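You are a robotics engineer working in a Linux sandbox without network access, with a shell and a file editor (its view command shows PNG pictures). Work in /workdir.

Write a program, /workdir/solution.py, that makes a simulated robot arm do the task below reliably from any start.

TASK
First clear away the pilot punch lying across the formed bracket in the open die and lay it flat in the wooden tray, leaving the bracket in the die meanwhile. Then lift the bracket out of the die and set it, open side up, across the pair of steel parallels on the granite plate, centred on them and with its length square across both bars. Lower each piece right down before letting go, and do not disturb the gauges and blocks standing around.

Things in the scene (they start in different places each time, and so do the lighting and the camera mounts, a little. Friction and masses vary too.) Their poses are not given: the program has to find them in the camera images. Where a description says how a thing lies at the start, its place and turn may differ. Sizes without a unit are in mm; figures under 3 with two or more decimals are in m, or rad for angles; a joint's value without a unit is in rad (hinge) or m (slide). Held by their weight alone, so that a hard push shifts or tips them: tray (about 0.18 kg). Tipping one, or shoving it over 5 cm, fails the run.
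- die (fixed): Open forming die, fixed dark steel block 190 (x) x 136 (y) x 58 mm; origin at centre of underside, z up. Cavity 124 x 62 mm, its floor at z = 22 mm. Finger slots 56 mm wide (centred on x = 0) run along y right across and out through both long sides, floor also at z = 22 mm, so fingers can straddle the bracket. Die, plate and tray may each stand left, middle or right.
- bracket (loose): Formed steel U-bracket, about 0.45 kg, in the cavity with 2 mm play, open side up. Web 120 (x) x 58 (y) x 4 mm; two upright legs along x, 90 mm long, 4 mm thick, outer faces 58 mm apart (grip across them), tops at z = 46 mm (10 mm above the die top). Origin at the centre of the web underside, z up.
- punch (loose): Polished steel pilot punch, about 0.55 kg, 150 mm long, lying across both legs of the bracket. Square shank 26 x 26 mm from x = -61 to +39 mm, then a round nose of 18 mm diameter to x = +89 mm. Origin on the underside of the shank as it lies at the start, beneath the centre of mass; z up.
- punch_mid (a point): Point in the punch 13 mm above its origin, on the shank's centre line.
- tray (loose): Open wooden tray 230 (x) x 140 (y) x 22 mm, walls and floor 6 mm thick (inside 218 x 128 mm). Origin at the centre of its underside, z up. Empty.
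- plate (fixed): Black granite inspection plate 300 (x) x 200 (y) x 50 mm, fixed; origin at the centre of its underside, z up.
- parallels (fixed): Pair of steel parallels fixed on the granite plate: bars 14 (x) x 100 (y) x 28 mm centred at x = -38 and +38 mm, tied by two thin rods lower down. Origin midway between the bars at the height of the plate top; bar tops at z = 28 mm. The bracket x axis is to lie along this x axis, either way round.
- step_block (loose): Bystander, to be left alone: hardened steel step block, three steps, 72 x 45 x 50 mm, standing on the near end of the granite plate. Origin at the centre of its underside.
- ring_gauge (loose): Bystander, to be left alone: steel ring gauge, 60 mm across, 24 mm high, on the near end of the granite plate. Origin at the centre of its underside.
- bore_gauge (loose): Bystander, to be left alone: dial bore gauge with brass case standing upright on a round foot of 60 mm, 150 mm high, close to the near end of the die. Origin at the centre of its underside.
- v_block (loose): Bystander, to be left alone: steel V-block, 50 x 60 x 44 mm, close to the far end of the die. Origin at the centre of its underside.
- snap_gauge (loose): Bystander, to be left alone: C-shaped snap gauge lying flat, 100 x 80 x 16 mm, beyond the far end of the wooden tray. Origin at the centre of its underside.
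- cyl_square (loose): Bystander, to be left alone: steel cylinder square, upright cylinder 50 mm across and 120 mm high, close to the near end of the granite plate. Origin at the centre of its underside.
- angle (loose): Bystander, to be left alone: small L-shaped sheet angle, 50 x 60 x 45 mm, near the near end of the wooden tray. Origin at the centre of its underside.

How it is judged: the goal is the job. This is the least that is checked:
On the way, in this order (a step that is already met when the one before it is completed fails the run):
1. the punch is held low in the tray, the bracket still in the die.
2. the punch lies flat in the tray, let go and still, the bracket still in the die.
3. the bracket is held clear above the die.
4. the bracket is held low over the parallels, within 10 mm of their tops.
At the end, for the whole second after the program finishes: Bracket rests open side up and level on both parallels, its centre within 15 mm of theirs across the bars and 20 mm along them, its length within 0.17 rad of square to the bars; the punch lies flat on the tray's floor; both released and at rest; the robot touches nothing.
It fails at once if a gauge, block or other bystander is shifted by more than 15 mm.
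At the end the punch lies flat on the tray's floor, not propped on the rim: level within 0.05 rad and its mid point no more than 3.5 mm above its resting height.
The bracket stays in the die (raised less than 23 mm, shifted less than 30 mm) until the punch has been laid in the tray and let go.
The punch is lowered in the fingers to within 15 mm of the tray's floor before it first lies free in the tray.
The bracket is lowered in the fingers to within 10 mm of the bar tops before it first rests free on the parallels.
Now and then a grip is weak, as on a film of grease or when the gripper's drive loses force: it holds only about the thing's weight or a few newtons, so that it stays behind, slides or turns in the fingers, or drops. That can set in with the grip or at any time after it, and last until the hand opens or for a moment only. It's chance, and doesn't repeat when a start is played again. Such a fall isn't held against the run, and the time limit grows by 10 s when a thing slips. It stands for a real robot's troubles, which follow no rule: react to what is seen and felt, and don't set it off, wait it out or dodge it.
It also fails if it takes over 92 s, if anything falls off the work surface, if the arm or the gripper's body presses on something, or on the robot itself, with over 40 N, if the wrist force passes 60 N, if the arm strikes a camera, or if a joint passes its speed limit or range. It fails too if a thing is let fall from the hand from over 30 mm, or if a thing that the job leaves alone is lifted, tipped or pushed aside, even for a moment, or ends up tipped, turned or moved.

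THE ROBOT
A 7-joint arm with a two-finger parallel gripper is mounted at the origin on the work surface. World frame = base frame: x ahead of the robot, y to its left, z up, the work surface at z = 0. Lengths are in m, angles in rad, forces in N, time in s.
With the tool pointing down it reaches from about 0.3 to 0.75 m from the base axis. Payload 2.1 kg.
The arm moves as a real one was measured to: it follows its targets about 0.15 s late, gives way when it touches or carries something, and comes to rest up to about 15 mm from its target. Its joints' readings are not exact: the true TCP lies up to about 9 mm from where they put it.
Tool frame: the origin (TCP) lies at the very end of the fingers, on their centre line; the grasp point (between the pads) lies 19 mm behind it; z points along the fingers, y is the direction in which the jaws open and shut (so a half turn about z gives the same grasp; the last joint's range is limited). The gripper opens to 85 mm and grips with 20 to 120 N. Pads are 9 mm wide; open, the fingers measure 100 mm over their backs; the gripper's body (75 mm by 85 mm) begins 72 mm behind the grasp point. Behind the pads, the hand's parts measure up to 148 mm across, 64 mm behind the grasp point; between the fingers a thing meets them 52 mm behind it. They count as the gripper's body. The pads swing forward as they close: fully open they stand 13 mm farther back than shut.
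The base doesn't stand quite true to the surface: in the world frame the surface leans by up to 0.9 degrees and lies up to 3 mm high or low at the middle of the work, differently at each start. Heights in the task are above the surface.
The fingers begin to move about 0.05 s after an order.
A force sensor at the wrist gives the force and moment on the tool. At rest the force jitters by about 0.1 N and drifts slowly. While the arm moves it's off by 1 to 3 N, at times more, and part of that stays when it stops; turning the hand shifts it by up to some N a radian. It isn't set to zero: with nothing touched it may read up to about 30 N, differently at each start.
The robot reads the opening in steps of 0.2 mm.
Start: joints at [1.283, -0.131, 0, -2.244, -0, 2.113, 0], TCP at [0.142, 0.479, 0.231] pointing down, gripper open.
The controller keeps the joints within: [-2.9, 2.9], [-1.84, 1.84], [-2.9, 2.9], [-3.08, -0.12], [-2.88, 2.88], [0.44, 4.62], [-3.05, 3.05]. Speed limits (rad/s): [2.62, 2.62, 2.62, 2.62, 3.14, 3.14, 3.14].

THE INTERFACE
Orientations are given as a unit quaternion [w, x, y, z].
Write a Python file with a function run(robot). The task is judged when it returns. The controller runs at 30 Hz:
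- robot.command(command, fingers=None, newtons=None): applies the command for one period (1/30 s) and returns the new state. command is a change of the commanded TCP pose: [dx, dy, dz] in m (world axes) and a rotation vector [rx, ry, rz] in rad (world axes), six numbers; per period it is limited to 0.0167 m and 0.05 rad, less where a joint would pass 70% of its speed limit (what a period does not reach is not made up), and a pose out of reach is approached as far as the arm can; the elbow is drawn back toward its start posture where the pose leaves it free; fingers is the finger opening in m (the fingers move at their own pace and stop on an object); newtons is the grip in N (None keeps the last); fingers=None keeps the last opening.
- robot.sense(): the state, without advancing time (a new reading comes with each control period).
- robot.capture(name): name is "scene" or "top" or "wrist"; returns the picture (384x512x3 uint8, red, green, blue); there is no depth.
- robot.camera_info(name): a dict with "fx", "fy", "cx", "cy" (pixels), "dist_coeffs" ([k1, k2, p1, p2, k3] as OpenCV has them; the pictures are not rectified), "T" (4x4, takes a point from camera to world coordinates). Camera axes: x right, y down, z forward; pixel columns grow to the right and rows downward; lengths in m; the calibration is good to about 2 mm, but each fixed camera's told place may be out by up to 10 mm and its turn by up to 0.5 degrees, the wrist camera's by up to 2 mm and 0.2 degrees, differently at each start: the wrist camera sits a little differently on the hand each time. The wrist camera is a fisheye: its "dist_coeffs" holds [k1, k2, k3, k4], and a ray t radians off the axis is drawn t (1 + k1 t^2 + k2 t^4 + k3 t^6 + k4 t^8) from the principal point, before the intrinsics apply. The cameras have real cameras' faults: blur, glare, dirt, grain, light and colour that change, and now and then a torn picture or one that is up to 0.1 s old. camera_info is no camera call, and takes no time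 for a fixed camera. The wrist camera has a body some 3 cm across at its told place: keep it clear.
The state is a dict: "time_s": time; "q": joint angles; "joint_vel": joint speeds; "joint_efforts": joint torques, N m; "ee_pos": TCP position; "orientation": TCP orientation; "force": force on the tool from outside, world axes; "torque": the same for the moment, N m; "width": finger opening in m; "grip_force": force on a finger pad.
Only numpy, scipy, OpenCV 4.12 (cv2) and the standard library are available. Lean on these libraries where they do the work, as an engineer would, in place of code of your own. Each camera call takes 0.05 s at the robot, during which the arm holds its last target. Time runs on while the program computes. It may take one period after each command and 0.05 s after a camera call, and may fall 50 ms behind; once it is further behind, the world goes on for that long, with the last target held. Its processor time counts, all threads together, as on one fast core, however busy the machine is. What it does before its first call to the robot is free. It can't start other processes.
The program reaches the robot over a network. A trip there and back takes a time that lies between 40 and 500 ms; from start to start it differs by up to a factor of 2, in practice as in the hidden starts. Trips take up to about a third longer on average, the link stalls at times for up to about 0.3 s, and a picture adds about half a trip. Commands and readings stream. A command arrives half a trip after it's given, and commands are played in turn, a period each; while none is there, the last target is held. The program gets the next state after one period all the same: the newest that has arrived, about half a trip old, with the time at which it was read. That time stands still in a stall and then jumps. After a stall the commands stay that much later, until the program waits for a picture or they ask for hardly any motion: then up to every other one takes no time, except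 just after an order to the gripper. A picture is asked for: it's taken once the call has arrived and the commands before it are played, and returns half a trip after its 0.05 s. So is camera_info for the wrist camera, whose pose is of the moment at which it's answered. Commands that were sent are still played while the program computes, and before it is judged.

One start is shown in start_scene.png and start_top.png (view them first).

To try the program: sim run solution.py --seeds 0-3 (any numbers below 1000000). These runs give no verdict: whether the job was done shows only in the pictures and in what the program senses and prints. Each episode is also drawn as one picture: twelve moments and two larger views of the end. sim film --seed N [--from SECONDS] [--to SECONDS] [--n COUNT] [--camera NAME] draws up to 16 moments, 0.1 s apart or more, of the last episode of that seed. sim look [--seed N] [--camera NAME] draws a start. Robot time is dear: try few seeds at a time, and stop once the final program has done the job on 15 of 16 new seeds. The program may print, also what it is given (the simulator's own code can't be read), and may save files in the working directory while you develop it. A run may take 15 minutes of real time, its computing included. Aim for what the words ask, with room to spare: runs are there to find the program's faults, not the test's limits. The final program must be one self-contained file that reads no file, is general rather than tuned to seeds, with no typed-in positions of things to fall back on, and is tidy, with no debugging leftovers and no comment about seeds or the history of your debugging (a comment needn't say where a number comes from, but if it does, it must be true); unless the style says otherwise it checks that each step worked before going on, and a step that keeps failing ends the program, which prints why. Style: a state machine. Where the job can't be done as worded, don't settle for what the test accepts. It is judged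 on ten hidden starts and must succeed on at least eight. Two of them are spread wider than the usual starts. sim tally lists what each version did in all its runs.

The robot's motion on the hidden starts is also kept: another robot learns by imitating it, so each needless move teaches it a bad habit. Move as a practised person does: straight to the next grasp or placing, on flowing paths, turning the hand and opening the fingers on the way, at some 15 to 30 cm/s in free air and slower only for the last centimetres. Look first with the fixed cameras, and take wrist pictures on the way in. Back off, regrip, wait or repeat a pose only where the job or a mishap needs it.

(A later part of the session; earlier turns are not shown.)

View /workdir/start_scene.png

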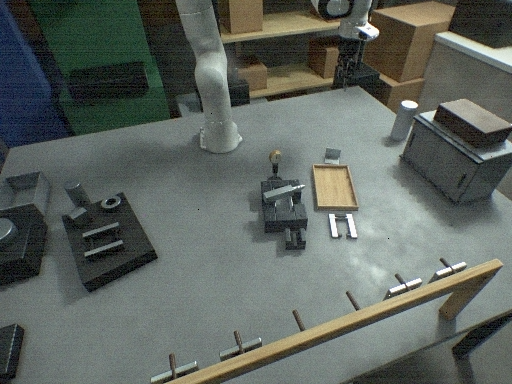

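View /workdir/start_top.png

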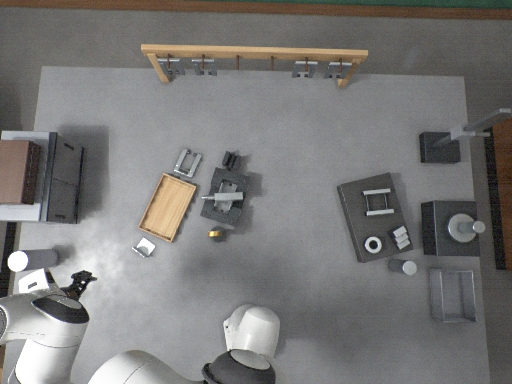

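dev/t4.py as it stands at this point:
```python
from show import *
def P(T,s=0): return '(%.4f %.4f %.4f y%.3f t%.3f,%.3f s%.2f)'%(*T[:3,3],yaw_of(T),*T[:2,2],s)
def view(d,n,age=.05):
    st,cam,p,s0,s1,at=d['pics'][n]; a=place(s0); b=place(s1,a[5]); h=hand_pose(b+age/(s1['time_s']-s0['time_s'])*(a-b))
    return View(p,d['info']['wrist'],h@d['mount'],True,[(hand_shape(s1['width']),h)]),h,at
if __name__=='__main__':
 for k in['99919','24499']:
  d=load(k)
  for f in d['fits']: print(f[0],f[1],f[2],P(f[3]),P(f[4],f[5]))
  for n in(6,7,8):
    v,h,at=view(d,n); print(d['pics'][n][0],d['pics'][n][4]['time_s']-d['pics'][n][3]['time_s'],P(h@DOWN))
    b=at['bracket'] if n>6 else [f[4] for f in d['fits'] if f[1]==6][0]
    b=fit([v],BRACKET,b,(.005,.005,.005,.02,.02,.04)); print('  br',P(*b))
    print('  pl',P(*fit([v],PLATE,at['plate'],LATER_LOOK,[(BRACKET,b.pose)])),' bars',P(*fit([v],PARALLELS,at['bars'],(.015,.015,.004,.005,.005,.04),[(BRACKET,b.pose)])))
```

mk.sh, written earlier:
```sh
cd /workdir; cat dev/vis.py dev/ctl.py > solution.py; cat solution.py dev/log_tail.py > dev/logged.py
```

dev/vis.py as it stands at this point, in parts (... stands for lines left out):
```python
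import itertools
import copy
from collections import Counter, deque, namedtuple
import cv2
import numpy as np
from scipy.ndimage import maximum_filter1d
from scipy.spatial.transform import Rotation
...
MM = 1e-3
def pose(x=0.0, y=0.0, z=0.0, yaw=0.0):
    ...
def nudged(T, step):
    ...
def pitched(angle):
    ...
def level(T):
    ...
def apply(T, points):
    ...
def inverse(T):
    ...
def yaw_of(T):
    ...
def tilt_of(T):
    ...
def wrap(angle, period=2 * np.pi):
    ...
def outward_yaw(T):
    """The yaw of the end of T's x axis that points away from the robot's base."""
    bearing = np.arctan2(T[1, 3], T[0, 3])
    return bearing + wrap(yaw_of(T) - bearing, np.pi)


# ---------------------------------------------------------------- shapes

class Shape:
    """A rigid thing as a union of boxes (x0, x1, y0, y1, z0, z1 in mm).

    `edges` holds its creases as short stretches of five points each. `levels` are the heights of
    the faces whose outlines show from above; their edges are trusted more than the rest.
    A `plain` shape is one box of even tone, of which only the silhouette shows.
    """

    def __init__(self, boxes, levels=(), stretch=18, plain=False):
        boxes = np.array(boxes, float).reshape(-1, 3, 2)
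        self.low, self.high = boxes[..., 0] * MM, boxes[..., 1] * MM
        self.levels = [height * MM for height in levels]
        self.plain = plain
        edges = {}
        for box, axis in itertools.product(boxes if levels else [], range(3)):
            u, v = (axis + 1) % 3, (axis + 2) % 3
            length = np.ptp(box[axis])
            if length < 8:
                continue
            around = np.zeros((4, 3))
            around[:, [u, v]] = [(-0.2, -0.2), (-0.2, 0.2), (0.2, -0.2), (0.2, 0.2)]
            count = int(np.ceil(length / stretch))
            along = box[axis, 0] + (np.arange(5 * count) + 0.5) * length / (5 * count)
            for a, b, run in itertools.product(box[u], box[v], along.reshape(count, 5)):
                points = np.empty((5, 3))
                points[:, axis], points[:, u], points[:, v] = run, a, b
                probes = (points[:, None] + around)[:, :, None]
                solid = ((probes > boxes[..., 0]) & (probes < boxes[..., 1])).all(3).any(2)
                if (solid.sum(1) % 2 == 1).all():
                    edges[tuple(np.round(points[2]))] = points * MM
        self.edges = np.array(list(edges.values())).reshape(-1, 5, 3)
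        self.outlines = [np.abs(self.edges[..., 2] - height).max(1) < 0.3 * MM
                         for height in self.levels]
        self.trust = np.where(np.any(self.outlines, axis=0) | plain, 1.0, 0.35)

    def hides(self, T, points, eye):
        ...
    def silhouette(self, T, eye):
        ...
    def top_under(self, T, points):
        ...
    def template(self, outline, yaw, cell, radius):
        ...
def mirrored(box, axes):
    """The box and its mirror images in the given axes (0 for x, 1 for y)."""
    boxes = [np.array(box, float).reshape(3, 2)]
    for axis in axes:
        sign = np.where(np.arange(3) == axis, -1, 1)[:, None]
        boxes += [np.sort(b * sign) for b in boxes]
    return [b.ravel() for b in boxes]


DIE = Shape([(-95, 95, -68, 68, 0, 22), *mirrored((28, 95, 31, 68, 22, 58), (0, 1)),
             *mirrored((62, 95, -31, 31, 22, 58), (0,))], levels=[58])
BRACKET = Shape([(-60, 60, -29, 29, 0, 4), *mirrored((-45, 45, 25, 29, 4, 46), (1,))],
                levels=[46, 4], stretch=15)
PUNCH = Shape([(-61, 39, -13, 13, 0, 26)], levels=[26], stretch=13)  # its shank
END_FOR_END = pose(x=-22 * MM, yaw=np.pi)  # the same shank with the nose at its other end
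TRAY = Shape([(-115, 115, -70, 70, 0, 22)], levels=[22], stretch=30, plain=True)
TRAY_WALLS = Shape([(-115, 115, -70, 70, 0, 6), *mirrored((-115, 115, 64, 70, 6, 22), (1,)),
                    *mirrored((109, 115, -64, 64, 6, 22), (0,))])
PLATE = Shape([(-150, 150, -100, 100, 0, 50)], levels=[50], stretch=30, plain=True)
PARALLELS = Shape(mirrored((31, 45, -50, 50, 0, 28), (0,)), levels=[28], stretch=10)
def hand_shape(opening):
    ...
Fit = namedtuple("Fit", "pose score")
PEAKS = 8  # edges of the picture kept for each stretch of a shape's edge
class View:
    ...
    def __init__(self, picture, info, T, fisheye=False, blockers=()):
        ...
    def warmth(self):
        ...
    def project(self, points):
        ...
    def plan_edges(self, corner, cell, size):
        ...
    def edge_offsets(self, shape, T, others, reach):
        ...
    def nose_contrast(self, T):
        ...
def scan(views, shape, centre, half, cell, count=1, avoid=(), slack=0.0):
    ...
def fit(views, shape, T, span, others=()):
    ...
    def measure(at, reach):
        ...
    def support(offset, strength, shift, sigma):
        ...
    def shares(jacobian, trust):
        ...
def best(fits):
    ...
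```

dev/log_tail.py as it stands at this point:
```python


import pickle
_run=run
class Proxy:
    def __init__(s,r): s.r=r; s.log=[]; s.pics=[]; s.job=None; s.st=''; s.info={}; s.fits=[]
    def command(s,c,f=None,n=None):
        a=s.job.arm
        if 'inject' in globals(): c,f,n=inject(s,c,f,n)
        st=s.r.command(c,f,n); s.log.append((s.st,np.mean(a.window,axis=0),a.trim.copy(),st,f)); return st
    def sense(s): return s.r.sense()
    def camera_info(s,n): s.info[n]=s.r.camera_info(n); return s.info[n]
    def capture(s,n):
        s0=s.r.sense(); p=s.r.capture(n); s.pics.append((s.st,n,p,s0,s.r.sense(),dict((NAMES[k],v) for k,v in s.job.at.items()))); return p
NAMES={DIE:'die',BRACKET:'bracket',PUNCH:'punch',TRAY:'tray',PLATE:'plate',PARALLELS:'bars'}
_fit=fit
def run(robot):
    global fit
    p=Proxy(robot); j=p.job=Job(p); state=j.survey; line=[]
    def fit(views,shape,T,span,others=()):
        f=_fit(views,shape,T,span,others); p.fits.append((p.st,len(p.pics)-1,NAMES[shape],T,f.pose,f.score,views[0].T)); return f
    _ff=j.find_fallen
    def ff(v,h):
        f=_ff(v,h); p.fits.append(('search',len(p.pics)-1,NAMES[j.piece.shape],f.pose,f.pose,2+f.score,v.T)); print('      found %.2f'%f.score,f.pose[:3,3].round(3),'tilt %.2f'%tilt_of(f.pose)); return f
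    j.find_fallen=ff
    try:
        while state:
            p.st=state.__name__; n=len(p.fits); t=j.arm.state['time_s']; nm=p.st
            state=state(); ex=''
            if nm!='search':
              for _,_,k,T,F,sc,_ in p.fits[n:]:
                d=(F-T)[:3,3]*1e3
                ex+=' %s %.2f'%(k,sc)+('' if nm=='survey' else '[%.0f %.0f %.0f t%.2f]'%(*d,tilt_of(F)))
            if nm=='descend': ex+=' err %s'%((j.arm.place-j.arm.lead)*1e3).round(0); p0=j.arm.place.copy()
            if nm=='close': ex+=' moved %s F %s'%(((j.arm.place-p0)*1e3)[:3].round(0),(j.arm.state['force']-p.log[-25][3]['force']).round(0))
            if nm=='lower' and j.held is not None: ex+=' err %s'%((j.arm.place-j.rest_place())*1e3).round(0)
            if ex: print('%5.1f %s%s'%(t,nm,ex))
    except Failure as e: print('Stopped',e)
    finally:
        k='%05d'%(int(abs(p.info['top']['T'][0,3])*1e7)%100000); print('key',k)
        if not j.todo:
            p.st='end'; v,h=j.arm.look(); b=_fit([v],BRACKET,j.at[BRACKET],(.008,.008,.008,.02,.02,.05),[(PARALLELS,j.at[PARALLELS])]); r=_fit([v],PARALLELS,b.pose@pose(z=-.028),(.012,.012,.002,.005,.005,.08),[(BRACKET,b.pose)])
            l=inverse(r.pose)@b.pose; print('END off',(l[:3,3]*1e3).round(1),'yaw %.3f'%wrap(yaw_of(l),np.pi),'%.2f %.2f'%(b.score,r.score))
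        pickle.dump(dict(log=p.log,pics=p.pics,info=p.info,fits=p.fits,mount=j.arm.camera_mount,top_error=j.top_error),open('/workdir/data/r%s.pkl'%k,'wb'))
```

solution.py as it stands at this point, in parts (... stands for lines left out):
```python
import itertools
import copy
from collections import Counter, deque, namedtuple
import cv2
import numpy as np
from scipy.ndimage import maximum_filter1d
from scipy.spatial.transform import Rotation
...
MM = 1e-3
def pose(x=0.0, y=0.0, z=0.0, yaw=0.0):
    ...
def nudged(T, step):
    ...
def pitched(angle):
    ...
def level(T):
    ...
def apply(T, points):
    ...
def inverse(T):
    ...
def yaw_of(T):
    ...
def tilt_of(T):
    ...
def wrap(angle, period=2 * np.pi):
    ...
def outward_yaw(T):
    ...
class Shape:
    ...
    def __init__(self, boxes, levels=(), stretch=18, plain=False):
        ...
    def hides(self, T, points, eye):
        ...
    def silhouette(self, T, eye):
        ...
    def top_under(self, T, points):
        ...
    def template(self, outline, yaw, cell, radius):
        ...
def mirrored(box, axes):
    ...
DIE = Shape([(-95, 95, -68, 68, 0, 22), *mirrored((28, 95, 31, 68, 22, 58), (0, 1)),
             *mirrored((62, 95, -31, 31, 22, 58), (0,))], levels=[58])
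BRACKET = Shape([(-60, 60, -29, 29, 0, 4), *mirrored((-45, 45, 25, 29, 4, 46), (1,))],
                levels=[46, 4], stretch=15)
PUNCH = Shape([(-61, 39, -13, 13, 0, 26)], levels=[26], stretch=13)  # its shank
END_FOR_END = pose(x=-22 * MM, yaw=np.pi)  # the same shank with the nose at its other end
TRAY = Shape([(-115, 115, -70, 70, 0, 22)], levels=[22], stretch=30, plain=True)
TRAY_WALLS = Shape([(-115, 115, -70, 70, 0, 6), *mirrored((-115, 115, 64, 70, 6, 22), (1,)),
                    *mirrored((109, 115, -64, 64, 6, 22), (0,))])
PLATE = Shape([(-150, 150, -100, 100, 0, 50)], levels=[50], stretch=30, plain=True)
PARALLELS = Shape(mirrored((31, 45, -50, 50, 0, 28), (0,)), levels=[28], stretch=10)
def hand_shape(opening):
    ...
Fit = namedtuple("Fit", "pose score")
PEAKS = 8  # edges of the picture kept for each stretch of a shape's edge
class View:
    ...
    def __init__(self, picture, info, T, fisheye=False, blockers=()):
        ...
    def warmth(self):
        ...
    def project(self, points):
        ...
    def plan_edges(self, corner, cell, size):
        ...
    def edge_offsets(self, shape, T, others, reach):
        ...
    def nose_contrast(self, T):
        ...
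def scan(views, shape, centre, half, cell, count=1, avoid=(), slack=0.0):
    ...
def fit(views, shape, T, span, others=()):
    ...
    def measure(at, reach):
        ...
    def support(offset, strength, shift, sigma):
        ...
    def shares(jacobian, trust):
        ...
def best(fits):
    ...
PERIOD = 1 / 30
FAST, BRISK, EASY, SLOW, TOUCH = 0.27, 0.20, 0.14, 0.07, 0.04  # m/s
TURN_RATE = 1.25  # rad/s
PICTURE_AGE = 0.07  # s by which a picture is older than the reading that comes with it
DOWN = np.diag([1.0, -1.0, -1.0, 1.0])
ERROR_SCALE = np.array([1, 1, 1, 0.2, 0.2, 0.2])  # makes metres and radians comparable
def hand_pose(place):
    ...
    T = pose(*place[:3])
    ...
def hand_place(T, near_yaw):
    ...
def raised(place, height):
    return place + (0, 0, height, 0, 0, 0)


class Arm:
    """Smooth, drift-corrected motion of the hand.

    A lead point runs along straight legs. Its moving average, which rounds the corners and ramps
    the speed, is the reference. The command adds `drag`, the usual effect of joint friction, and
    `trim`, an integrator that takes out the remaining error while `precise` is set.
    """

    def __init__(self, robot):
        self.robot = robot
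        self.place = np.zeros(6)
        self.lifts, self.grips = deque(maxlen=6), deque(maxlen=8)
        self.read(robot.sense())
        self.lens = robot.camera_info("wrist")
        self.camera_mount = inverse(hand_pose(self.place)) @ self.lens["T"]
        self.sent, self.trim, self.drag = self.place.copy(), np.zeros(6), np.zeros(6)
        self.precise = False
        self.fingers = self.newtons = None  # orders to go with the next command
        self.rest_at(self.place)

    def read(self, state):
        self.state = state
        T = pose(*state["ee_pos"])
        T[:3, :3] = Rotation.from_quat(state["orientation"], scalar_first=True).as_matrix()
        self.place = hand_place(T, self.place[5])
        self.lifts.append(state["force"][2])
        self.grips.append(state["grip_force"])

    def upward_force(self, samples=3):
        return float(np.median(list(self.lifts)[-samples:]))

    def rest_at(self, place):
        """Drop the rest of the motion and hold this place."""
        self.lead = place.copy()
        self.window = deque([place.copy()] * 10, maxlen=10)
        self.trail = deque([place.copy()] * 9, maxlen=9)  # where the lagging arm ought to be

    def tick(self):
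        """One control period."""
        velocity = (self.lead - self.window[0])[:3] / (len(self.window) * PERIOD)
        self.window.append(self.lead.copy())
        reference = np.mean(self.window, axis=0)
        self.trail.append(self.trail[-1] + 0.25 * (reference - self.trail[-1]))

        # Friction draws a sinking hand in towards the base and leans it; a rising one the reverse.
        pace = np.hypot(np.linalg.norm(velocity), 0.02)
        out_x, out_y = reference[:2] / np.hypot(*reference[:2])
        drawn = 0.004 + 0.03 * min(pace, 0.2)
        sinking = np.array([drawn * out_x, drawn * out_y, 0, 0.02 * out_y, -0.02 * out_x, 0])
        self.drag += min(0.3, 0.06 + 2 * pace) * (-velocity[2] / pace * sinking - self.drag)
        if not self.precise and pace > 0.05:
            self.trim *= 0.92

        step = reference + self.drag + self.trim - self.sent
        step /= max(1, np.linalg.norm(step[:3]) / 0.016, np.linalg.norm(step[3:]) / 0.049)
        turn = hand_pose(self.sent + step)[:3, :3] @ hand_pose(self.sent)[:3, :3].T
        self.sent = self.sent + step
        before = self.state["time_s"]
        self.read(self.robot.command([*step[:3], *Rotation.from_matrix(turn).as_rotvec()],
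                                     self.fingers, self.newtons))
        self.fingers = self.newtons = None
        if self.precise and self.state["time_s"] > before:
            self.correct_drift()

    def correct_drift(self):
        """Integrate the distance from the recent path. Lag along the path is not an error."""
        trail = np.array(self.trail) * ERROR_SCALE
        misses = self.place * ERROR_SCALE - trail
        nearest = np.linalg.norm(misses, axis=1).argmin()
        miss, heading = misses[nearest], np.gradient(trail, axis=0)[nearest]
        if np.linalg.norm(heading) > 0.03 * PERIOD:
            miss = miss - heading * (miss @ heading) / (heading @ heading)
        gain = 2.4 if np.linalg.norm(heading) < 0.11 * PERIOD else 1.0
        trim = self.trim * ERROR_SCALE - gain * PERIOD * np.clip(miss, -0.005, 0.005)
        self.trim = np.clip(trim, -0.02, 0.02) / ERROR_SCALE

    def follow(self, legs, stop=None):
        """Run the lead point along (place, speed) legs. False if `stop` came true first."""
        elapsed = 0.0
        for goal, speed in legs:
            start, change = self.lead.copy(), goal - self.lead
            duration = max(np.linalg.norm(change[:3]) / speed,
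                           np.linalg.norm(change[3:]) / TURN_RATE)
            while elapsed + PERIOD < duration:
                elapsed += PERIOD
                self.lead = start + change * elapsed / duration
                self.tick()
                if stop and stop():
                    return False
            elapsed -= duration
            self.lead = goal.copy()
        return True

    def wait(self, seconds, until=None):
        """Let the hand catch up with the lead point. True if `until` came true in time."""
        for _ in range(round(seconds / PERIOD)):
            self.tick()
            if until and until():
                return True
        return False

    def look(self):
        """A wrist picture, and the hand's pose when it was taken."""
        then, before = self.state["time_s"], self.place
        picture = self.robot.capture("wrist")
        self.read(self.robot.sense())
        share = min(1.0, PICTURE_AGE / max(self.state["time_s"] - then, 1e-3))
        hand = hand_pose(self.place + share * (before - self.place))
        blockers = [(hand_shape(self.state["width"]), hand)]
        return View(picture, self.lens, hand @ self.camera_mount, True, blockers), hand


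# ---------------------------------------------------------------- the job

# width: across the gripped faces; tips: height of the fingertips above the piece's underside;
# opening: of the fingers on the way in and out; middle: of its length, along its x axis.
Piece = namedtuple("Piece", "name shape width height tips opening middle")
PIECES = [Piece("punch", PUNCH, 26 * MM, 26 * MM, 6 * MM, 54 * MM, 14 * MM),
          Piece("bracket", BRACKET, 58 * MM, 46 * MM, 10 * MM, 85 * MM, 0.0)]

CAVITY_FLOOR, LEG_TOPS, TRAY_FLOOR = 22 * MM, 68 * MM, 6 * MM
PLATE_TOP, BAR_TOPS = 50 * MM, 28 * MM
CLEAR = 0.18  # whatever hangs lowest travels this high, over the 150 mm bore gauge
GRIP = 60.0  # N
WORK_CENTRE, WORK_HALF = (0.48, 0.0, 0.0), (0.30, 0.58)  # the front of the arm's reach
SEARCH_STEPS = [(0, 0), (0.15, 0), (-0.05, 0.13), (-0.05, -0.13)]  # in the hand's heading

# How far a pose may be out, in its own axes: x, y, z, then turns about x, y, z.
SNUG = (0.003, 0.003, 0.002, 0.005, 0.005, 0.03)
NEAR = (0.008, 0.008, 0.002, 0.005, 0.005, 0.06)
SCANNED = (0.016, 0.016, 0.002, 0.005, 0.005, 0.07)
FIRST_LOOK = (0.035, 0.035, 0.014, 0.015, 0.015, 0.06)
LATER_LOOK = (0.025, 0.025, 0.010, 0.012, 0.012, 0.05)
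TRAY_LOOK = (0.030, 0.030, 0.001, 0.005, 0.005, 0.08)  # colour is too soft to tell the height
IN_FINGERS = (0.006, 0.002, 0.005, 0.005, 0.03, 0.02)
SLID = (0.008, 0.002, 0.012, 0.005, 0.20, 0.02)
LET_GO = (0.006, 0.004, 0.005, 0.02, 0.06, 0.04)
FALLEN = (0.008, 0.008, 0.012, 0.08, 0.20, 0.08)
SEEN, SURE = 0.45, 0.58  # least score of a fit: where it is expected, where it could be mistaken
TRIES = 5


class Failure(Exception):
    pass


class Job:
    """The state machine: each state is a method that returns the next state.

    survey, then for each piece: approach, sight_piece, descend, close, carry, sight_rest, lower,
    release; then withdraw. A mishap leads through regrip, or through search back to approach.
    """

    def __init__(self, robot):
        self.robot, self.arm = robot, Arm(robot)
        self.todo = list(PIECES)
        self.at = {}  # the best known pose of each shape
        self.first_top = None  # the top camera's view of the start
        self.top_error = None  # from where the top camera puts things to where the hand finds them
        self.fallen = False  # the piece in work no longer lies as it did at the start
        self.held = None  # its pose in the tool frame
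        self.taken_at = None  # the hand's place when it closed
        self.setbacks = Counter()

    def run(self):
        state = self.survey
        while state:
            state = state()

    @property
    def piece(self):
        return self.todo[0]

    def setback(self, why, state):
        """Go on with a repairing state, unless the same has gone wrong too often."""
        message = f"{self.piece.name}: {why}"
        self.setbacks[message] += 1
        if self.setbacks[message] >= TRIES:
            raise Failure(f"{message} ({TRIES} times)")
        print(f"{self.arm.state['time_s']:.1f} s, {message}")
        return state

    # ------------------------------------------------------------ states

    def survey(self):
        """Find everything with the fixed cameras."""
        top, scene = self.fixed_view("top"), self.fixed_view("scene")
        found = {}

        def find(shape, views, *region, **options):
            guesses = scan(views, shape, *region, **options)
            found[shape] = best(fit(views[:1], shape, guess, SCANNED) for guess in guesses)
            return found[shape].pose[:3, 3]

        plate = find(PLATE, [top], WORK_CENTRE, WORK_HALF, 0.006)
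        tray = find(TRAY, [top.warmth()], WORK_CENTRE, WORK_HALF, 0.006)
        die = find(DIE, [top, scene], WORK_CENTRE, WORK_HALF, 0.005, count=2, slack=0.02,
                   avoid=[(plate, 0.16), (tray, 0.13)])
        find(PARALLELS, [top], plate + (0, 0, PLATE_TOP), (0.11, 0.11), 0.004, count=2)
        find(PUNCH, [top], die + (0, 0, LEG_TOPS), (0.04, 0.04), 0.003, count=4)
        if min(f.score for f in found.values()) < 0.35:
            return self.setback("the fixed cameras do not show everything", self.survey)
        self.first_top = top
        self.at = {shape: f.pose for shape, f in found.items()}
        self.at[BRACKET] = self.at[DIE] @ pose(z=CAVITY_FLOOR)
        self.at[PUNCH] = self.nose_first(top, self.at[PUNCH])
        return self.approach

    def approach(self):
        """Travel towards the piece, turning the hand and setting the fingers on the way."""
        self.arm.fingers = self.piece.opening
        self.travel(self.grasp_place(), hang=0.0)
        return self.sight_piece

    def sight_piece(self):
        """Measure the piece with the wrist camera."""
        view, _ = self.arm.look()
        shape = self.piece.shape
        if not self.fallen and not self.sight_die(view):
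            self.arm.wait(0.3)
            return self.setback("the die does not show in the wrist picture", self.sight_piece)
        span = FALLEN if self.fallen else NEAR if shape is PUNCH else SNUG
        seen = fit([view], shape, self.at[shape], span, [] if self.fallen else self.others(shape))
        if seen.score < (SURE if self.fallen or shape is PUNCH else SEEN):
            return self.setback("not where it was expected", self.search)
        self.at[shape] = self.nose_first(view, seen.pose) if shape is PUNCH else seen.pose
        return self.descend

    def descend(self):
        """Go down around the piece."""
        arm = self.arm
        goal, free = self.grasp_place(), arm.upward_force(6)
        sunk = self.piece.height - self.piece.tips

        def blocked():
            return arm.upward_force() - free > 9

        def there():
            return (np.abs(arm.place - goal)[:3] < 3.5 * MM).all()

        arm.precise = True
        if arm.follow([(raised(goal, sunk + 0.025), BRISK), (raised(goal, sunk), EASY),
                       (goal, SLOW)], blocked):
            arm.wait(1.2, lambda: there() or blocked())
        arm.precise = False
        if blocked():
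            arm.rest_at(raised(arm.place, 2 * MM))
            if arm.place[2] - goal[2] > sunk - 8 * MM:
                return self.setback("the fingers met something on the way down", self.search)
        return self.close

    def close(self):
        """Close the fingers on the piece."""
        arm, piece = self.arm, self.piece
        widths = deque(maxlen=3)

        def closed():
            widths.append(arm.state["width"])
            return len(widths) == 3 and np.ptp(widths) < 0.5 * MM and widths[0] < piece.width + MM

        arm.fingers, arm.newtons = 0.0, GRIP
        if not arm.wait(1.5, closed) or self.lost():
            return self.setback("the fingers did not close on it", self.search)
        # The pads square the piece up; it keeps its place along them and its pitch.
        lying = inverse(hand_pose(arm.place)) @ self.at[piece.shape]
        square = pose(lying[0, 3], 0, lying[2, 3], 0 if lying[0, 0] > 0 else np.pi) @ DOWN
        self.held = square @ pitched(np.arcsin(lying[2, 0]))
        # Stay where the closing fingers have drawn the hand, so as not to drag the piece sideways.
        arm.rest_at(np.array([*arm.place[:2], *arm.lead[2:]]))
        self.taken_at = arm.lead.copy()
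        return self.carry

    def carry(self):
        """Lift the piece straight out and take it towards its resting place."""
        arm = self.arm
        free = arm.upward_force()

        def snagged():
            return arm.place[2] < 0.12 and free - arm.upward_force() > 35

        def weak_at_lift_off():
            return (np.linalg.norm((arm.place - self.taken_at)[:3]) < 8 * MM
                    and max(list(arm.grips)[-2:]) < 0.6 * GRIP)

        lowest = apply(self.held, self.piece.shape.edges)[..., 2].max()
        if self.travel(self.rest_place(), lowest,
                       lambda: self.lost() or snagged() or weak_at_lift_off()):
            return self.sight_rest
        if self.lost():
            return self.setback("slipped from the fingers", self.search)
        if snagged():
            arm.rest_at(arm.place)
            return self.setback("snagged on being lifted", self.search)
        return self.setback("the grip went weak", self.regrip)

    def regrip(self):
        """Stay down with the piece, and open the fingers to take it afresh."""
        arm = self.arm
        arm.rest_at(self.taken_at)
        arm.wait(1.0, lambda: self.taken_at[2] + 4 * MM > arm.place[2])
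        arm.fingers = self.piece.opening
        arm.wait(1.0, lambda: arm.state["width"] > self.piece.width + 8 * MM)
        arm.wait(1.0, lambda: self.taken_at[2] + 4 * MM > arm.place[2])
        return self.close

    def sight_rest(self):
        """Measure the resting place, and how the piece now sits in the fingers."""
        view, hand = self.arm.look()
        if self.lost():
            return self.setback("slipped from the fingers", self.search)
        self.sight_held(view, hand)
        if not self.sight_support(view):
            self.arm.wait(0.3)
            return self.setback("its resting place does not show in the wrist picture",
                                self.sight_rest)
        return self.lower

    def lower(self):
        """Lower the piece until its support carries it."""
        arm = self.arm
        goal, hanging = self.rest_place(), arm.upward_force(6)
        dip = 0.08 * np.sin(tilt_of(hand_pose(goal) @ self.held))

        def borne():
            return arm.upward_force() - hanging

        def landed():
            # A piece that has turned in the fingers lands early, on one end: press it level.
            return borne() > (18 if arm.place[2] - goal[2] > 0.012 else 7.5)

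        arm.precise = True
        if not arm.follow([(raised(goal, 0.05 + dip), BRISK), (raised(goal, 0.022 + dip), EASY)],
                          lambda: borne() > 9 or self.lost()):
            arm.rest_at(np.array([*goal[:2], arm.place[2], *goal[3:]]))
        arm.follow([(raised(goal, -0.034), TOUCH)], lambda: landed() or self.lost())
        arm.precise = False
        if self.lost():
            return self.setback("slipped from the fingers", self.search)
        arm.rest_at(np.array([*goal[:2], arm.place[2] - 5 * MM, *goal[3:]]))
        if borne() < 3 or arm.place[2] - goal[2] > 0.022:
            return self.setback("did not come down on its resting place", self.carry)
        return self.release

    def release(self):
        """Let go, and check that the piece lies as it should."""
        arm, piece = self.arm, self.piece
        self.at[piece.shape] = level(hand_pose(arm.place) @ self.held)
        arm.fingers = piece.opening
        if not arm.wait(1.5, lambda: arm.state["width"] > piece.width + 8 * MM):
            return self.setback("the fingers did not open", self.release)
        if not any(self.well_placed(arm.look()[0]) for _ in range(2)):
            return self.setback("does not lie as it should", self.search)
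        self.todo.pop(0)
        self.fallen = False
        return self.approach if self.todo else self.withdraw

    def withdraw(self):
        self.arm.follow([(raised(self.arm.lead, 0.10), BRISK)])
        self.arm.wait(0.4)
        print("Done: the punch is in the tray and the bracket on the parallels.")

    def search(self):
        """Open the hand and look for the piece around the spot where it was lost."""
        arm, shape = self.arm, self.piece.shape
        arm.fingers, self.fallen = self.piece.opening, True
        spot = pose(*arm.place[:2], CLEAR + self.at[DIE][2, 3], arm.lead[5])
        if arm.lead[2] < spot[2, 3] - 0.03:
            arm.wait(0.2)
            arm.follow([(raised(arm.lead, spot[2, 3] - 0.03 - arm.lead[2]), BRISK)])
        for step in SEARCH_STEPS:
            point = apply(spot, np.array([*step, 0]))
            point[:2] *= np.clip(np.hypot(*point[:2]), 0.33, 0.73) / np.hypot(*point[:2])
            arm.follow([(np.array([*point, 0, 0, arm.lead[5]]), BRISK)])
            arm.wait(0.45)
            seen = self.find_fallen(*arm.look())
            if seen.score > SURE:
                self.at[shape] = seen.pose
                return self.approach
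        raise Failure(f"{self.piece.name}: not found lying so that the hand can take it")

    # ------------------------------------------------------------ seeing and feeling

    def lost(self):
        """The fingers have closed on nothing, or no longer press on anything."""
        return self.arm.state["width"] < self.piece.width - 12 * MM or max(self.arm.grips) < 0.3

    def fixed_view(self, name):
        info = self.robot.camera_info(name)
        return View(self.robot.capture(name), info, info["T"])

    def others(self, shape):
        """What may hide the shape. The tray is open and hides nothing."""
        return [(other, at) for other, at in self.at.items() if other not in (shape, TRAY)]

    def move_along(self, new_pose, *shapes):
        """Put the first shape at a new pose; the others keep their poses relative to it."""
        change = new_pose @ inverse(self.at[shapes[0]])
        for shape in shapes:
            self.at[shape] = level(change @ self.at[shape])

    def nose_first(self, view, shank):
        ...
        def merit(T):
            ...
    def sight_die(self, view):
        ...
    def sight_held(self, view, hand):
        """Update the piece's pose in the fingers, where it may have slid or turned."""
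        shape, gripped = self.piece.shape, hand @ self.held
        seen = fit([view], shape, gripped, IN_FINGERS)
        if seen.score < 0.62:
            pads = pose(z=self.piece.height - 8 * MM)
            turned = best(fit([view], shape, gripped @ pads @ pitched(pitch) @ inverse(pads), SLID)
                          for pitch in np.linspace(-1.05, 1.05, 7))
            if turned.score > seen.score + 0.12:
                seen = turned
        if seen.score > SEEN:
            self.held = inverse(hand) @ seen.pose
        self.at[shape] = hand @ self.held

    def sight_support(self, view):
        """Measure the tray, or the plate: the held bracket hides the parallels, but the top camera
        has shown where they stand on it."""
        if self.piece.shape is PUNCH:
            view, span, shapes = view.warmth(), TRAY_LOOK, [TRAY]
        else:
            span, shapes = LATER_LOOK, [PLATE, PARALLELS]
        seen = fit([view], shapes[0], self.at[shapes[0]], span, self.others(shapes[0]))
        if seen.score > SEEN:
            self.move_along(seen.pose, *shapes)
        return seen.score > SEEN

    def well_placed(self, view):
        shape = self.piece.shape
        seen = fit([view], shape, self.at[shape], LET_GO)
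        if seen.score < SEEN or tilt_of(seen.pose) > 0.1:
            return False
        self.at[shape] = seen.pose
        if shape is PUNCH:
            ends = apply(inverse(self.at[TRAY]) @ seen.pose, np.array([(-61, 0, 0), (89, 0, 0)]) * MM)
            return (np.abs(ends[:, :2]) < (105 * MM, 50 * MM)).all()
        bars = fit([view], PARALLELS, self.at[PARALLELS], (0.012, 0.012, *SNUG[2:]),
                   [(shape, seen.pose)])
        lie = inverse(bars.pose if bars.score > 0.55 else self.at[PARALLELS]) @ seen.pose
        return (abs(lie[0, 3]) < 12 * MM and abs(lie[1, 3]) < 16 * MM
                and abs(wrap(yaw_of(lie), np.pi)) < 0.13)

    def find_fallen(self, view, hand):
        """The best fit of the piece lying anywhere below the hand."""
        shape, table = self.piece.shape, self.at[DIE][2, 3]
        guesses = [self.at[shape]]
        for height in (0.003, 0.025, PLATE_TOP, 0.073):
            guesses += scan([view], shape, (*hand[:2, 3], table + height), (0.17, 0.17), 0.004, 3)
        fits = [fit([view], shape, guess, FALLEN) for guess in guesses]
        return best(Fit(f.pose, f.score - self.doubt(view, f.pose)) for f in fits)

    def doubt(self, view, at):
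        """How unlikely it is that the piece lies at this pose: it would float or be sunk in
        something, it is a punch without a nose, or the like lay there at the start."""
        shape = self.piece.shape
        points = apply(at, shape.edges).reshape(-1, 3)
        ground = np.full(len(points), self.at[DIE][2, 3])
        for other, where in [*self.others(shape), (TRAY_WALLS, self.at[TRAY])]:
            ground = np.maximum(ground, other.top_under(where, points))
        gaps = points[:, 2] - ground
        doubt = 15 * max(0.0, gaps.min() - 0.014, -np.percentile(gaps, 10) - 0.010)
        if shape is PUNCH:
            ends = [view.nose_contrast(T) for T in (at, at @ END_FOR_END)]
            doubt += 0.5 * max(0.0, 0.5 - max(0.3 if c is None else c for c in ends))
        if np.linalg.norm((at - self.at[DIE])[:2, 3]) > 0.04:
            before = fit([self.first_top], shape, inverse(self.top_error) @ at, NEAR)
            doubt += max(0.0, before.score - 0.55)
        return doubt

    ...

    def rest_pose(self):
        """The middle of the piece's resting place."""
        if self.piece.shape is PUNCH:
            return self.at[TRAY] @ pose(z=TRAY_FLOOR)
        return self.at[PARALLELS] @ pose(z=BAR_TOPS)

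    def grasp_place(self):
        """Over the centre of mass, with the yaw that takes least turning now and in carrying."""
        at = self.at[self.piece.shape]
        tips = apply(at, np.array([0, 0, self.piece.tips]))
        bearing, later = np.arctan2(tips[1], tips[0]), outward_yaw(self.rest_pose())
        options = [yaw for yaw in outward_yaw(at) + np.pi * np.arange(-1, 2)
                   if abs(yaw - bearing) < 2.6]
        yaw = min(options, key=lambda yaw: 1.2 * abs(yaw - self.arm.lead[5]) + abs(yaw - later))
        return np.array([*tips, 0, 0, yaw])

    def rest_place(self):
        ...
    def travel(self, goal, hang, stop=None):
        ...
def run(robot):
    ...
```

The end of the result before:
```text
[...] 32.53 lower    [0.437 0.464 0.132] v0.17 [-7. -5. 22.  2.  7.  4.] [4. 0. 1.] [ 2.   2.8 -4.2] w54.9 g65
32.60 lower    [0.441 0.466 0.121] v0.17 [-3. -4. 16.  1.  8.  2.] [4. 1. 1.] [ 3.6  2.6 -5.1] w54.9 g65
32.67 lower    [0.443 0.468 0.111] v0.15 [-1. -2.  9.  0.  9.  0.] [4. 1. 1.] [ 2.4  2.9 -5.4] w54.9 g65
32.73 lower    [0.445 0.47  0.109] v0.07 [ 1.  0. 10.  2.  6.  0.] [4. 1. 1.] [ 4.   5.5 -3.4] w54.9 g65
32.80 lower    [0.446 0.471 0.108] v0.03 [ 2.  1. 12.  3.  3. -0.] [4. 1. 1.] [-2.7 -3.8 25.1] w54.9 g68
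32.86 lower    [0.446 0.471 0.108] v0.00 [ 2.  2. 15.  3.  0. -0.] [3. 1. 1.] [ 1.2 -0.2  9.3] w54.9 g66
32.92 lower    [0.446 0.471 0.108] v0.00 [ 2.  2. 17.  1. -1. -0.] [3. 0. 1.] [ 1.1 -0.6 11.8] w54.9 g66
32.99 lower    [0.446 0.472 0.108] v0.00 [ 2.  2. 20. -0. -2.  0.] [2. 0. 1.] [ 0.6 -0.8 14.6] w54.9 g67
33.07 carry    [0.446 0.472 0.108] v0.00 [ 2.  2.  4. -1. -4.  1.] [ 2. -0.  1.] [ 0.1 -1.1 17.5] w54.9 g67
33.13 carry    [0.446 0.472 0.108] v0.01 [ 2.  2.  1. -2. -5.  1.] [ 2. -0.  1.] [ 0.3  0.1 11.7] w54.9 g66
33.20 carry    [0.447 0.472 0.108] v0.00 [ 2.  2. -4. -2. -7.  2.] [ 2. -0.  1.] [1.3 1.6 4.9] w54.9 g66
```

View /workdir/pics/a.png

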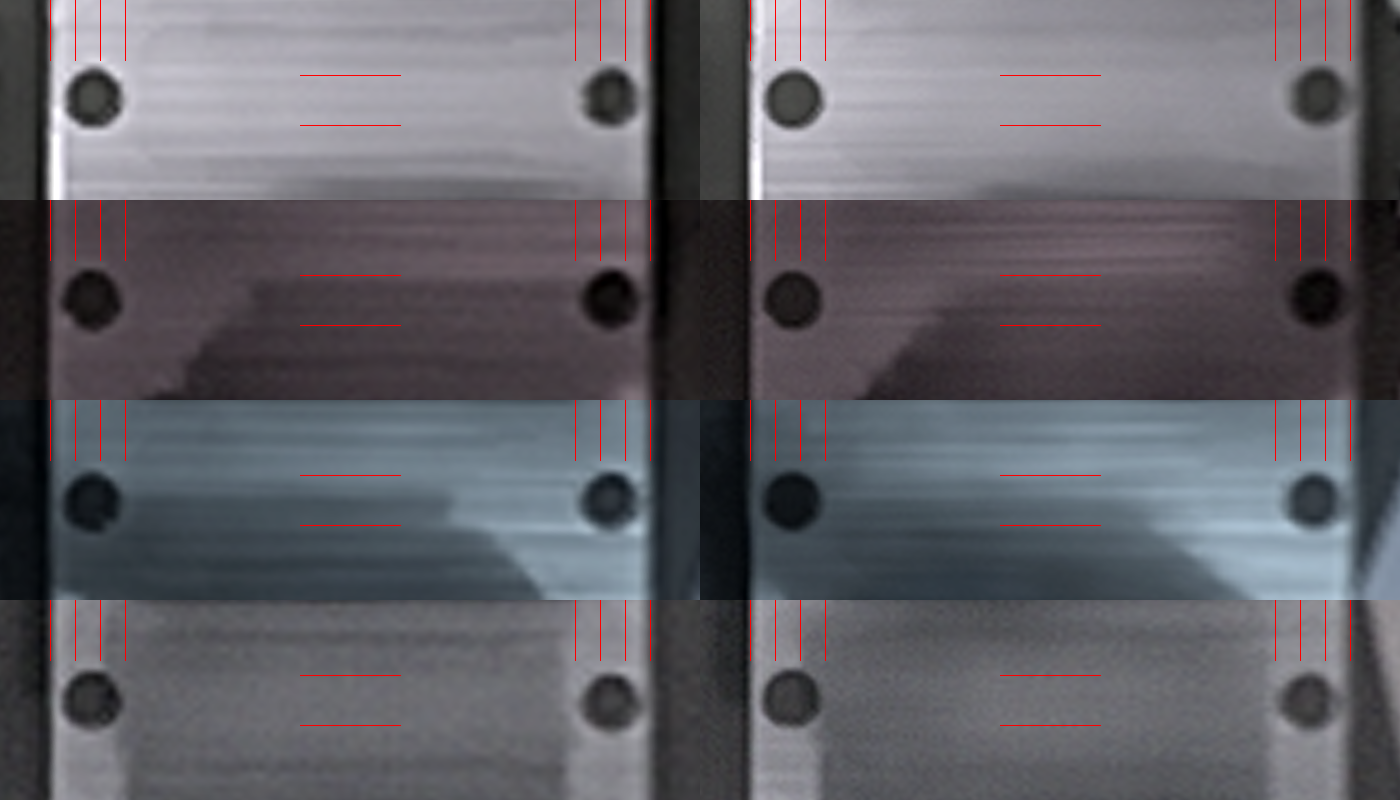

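```bash
cd /workdir; python3 - <<'E'
s=open('dev/vis.py').read()
s=s.replace("stretch=18, plain=False):","stretch=18, plain=False, holes=()):")
s=s.replace("`edges` holds its creases as short stretches of five points each. `levels` are the heights of\n    the faces whose outlines show from above; their edges are trusted more than the rest.","`edges` holds its creases and the rims of its `holes` (x, y, z, radius), as short stretches of\n    five points each. `levels` are the heights of the faces whose outlines show from above; their\n    edges are trusted more than the rest.")
s=s.replace("""        self.edges = np.array(list(edges.values())).reshape(-1, 5, 3)
""","""        around = np.linspace(0, 2 * np.pi, 30, endpoint=False)
        circle = np.column_stack([np.cos(around), np.sin(around), 0 * around]).reshape(6, 5, 3)
        rims = [arc * MM for *centre, radius in holes for arc in centre + radius * circle]
        self.edges = np.array([*edges.values(), *rims]).reshape(-1, 5, 3)
""")
s=s.replace("""            around = np.zeros((4, 3))
            around[:, [u, v]]""","""            quadrants = np.zeros((4, 3))
            quadrants[:, [u, v]]""").replace("points[:, None] + around)","points[:, None] + quadrants)")
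s=s.replace("levels=[46, 4], stretch=15)","levels=[46, 4], stretch=15, holes=[(-52, 0, 4, 5.5), (52, 0, 4, 5.5)])")
open('dev/vis.py','w').write(s)

s=open('dev/ctl.py').read()
s=s.replace("""        self.grips.append(state["grip_force"])
""","""        self.grips.append(state["grip_force"])
        if state["grip_force"] > 1:
            self.last_gripping = self.place
""")
s=s.replace("""        self.place = np.zeros(6)
""","""        self.place = self.last_gripping = np.zeros(6)
""")
# search
a=s.index("    def search(self):"); b=s.index("    # ------------------------------------------------------------ seeing")
s=s[:a]+'''    def search(self):
        """Open the hand and look for the piece around the spot where it was last felt or seen."""
        arm, shape = self.arm, self.piece.shape
        last = self.at[shape][:2, 3] if self.held is None else arm.last_gripping[:2]
        spot = pose(*last, CLEAR + self.at[DIE][2, 3], arm.lead[5])
        arm.fingers, self.fallen, self.held = self.piece.opening, True, None
        if arm.lead[2] < spot[2, 3] - 0.03:
            arm.wait(0.2)
            arm.follow([(raised(arm.lead, spot[2, 3] - 0.03 - arm.lead[2]), BRISK)])
        for step in SEARCH_STEPS:
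            point = apply(spot, np.array([*step, 0]))
            point[:2] *= np.clip(np.hypot(*point[:2]), 0.33, 0.73) / np.hypot(*point[:2])
            arm.follow([(np.array([*point, 0, 0, arm.lead[5]]), BRISK)])
            arm.wait(0.45)
            seen = self.find_fallen(arm.look()[0], point, 0.17)
            if seen.score > SURE:
                self.at[shape] = seen.pose
                return self.approach
        raise Failure(f"{self.piece.name}: not found, or not lying so that it can be taken again")

'''+s[b:]
a=s.index("    def find_fallen(self"); b=s.index("    def doubt(self")
s=s[:a]+'''    def find_fallen(self, view, centre, reach):
        """The best fit of the piece lying on anything within `reach` of a point."""
        shape, table = self.piece.shape, self.at[DIE][2, 3]
        guesses = [guess for height in (0.003, CAVITY_FLOOR, PLATE_TOP, 0.073) for guess in
                   scan([view], shape, (*centre[:2], table + height), (reach, reach), 0.004, 3)]
        fits = [fit([view], shape, guess, FALLEN) for guess in guesses]
        return best(Fit(f.pose, f.score - self.doubt(view, f.pose)) for f in fits)

'''+s[b:]
a=s.index("        if not self.fallen and not self.sight_die"); b=s.index("        self.at[shape] = self.nose_first(view, seen")
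s=s[:a]+'''        if self.fallen:
            seen = self.find_fallen(view, self.at[shape][:3, 3], 0.04)
        elif self.sight_die(view):
            seen = fit([view], shape, self.at[shape], NEAR if shape is PUNCH else SNUG,
                       self.others(shape))
        else:
            self.arm.wait(0.3)
            return self.setback("the die does not show in the wrist picture", self.sight_piece)
        if seen.score < (SURE if self.fallen or shape is PUNCH else SEEN):
            return self.setback("not where it was expected", self.search)
'''+s[b:]
a=s.index("        seen = fit([view], shape, gripped, IN_FINGERS)"); b=s.index("        if seen.score > SEEN:\n            self.held")
s=s[:a]+'''        seen = fit([view], shape, gripped, IN_FINGERS)
        if seen.score < 0.68:
            pads = pose(z=self.piece.height - 8 * MM)
            slips = [pose(z=-slide) for slide in np.arange(0.01, self.piece.height - 0.01, 0.012)]
            slips += [pads @ pitched(pitch) @ inverse(pads) for pitch in np.linspace(-0.9, 0.9, 6)]
            slipped = best(fit([view], shape, gripped @ slip, SLID) for slip in slips)
            if slipped.score > max(SURE, seen.score + 0.08):
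                seen = slipped
'''+s[b:]
s=s.replace("""        if borne() < 3 or arm.place[2] - goal[2] > 0.022:""","""        # Unseen, the piece may have slid down by as much as the pads overlapped it.
        if borne() < 3 or arm.place[2] - goal[2] > self.piece.height - self.piece.tips + 6 * MM:""")
s=s.replace("""        self.at[piece.shape] = level(hand_pose(arm.place) @ self.held)
        arm.fingers = piece.opening
        if not arm.wait(1.5, lambda: arm.state["width"] > piece.width + 8 * MM):
            return self.setback("the fingers did not open", self.release)
""","""        arm.fingers = piece.opening
        if not arm.wait(1.5, lambda: arm.state["width"] > piece.width + 8 * MM):
            return self.setback("the fingers did not open", self.release)
        self.at[piece.shape], self.held = level(hand_pose(arm.place) @ self.held), None
""")
s=s.replace("""        seen = fit([view], shape, self.at[shape], LET_GO)
""","""        seen = fit([view], shape, self.at[shape], LET_GO)
        if seen.score < 0.68:
            sunk = self.at[shape] @ pose(z=self.rest_pose()[2, 3] - self.at[shape][2, 3])
            seen = best([seen, fit([view], shape, sunk, FALLEN)])
""")
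s=s.replace("""        points = apply(at, shape.edges).reshape(-1, 3)
        ground = np.full(len(points), self.at[DIE][2, 3])
        for other, where in [*self.others(shape), (TRAY_WALLS, self.at[TRAY])]:
            ground = np.maximum(ground, other.top_under(where, points))
        gaps = points[:, 2] - ground
""","""        points = apply(at, shape.edges).reshape(-1, 3)
        gaps = points[:, 2] - self.ground(points)
""")
s=s.replace("""    def move_along(self""","""    def ground(self, points):
        \"\"\"The height of the known things, the piece apart, at each point.\"\"\"
        things = [*self.others(self.piece.shape), (TRAY_WALLS, self.at[TRAY])]
        tops = np.max([shape.top_under(at, points) for shape, at in things], axis=0)
        return np.maximum(tops, self.at[DIE][2, 3])

    def move_along(self""")
s=s.replace("""        tips = apply(at, np.array([0, 0, self.piece.tips]))
""","""        tips = apply(at, np.array([0, 0, self.tips_height()]))
""")
s=s.replace("""    def grasp_place(self):""","""    def tips_height(self):
        \"\"\"Of the fingertips above the piece's underside: higher if it has fallen beside a rim.\"\"\"
        piece, at = self.piece, self.at[self.piece.shape]
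        if not self.fallen:
            return piece.tips
        reach = piece.opening / 2 + 8 * MM
        across = np.linspace(-reach, reach, 41)
        ground = self.ground(apply(at, np.outer(across, (0, 1, 0))))
        rim = ground.max() - np.median(ground[np.abs(across) < piece.width / 2]) + 3 * MM
        return rim if piece.tips < rim < piece.height - 6 * MM else piece.tips

    def grasp_place(self):""")
s=s.replace("        sunk = self.piece.height - self.piece.tips\n","        sunk = self.piece.height - self.tips_height()\n")
s=s.replace("if arm.place[2] - goal[2] > sunk - 8 * MM:","if arm.place[2] - goal[2] > max(sunk - 8 * MM, 3 * MM):")
open('dev/ctl.py','w').write(s)
s=open('dev/log_tail.py').read()
s=s.replace("def ff(v,h):\n        f=_ff(v,h);","def ff(v,*a):\n        f=_ff(v,*a);").replace("if nm!='search':","if nm!='search' and not(j.fallen and nm=='sight_piece'):")
open('dev/log_tail.py','w').write(s)
E
sh dev/mk.sh; cat > dev/t12.py <<'E'
from t4 import *
import time
def job(d,n,piece):
    j=Job.__new__(Job); j.at={SH[k]:v for k,v in d['pics'][n][5].items()}; j.todo=[PIECES[piece]]; j.top_error=d['top_error']; j.fallen=True
    j.first_top=View(d['pics'][0][2],d['info']['top'],d['info']['top']['T']); return j
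for k in['90275','68883','47804','42995','14020','56130']:
    d=load(k); c=0
    for n,(st,cam,p,s0,s1,at) in enumerate(d['pics']):
        if cam!='wrist': continue
        names=[f[2] for f in d['fits'] if f[1]==n]; piece=int('bracket' in names)
        v,h,at=view(d,n,.07); j=job(d,n,piece)
        if st=='search' and c<4:
            c+=1; t=time.time(); f=j.find_fallen(v,h[:3,3],.17); print(k,n,st,piece,P(*f),'%.2fs'%(time.time()-t))
        if st=='sight_rest' and piece:
            g=[f for f in d['fits'] if f[1]==n][0][3]; j.held=inverse(h)@g; t=time.time(); a=fit([v],BRACKET,g,IN_FINGERS); j.sight_held(v,h); print(k,n,st,'nominal %.2f'%a.score,P(inverse(g)@j.at[BRACKET]),'%.2fs'%(time.time()-t))
for k in['99300','95915','77189','45173','75558','46197']:
    d=load(k); o=k
    for f in d['fits']:
        if f[2]=='bracket':
            v,h,at=view(d,f[1],.07); r=fit([v],BRACKET,f[3],{'sight_piece':SNUG,'sight_rest':IN_FINGERS,'release':LET_GO}[f[0]],[(DIE,at['die'])] if f[0]=='sight_piece' else []); o+=' | %s %s t%.2f %.2f'%(f[0][-4:],((inverse(f[3])@r.pose)[:3,3]*1e3).round(1),tilt_of(r.pose),r.score)
    print(o)
E
python3 dev/t12.py
```

```text
90275 4 search 0 (0.5004 0.0671 0.0056 y-0.264 t-0.005,-0.020 s0.85) 0.37s
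90275 9 search 1 (0.5943 -0.3124 0.0799 y-1.060 t0.037,0.116 s0.38) 0.78s
90275 10 search 1 (0.5865 0.0000 -0.0025 y-0.221 t0.007,-0.078 s0.42) 0.77s
90275 12 search 1 (0.5147 0.3930 0.0618 y1.189 t-0.097,0.118 s0.42) 0.72s
68883 4 search 0 (0.3650 -0.2643 0.0110 y-0.127 t-0.074,0.004 s0.87) 0.38s
68883 9 search 1 (0.2927 0.4102 0.0710 y-0.151 t-0.259,0.013 s0.36) 0.73s
68883 10 search 1 (0.4497 0.4230 0.0588 y1.039 t0.069,0.013 s0.48) 0.70s
68883 11 search 1 (0.4239 0.6948 -0.0001 y0.026 t0.056,-0.088 s0.28) 0.77s
47804 3 search 0 (0.5296 0.2518 -0.0013 y-0.001 t-0.027,-0.079 s0.93) 0.39s
47804 8 search 1 (0.5306 -0.3357 0.0757 y-1.581 t0.055,-0.020 s0.37) 0.74s
47804 9 search 1 (0.5522 -0.3548 0.0575 y-1.590 t-0.089,0.071 s0.47) 0.76s
47804 10 search 1 (0.5847 -0.0499 0.0222 y0.431 t-0.103,0.007 s0.49) 0.79s
42995 3 search 0 (0.6110 -0.1032 0.0085 y0.362 t-0.077,0.027 s0.76) 0.41s
42995 5 search 0 (0.6093 -0.1111 0.0100 y0.355 t-0.043,-0.005 s0.77) 0.39s
42995 7 search 0 (0.6134 -0.1099 0.0053 y0.341 t-0.044,0.018 s0.84) 0.38s
42995 9 search 0 (0.6092 -0.1101 0.0096 y0.356 t-0.046,-0.007 s0.83) 0.36s
14020 4 search 0 (0.6129 0.1462 0.0006 y-0.112 t-0.038,-0.014 s0.93) 0.37s
14020 9 search 1 (0.4219 0.1113 0.0009 y0.853 t-0.008,-0.003 s0.79) 0.74s
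14020 11 sight_rest nominal 0.65 (0.0034 -0.0000 -0.0199 y0.026 t-0.011,0.000 s0.00) 0.08s
14020 12 sight_rest nominal 0.61 (0.0018 -0.0032 -0.0194 y0.004 t-0.012,0.000 s0.00) 0.08s
14020 13 sight_rest nominal 0.60 (0.0023 -0.0035 -0.0211 y0.006 t-0.010,-0.000 s0.00) 0.08s
14020 14 sight_rest nominal 0.62 (0.0028 -0.0033 -0.0208 y0.011 t-0.014,-0.001 s0.00) 0.08s
14020 15 sight_rest nominal 0.63 (0.0027 -0.0035 -0.0212 y0.007 t-0.025,-0.001 s0.00) 0.08s
56130 4 search 0 (0.3841 -0.3059 -0.0009 y0.106 t-0.074,-0.051 s0.92) 0.38s
56130 9 search 1 (0.5396 0.0926 0.0025 y0.351 t-0.145,0.024 s0.45) 0.76s
56130 10 search 1 (0.6263 0.0101 0.0754 y1.092 t0.069,0.082 s0.46) 0.73s
56130 11 search 1 (0.5116 0.2609 0.0521 y1.464 t0.002,0.025 s0.39) 0.90s
99300 | iece [1.1 1.2 0.7] t0.00 0.80 | rest [-2.6  0.   0.5] t0.01 0.77 | ease [-0.4 -0.   1. ] t0.02 0.76
95915 | iece [1.4 0.5 0.9] t0.00 0.74 | rest [-2.1  0.8 -0.9] t0.03 0.76 | ease [0.5 0.4 0.5] t0.00 0.77
77189 | iece [0.6 0.2 1.3] t0.00 0.61 | rest [-3.5  0.2 -3.8] t0.05 0.82 | ease [-0.5  0.2  0.5] t0.02 0.79
45173 | iece [ 0.3 -0.9  0.1] t0.00 0.75 | rest [-3.9 -0.3 -0.5] t0.02 0.79 | ease [ 0.4 -0.6  0.9] t0.02 0.78
75558 | iece [-0.5  0.3  1. ] t0.00 0.73 | rest [ 0.5 -1.   0.3] t0.01 0.78 | ease [0.2 0.5 1.3] t0.02 0.85
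46197 | iece [ 1.8  0.8 -0. ] t0.00 0.80 | rest [-2.7  0.4 -0.2] t0.02 0.80 | ease [-0.1 -0.4  0.8] t0.02 0.75
```

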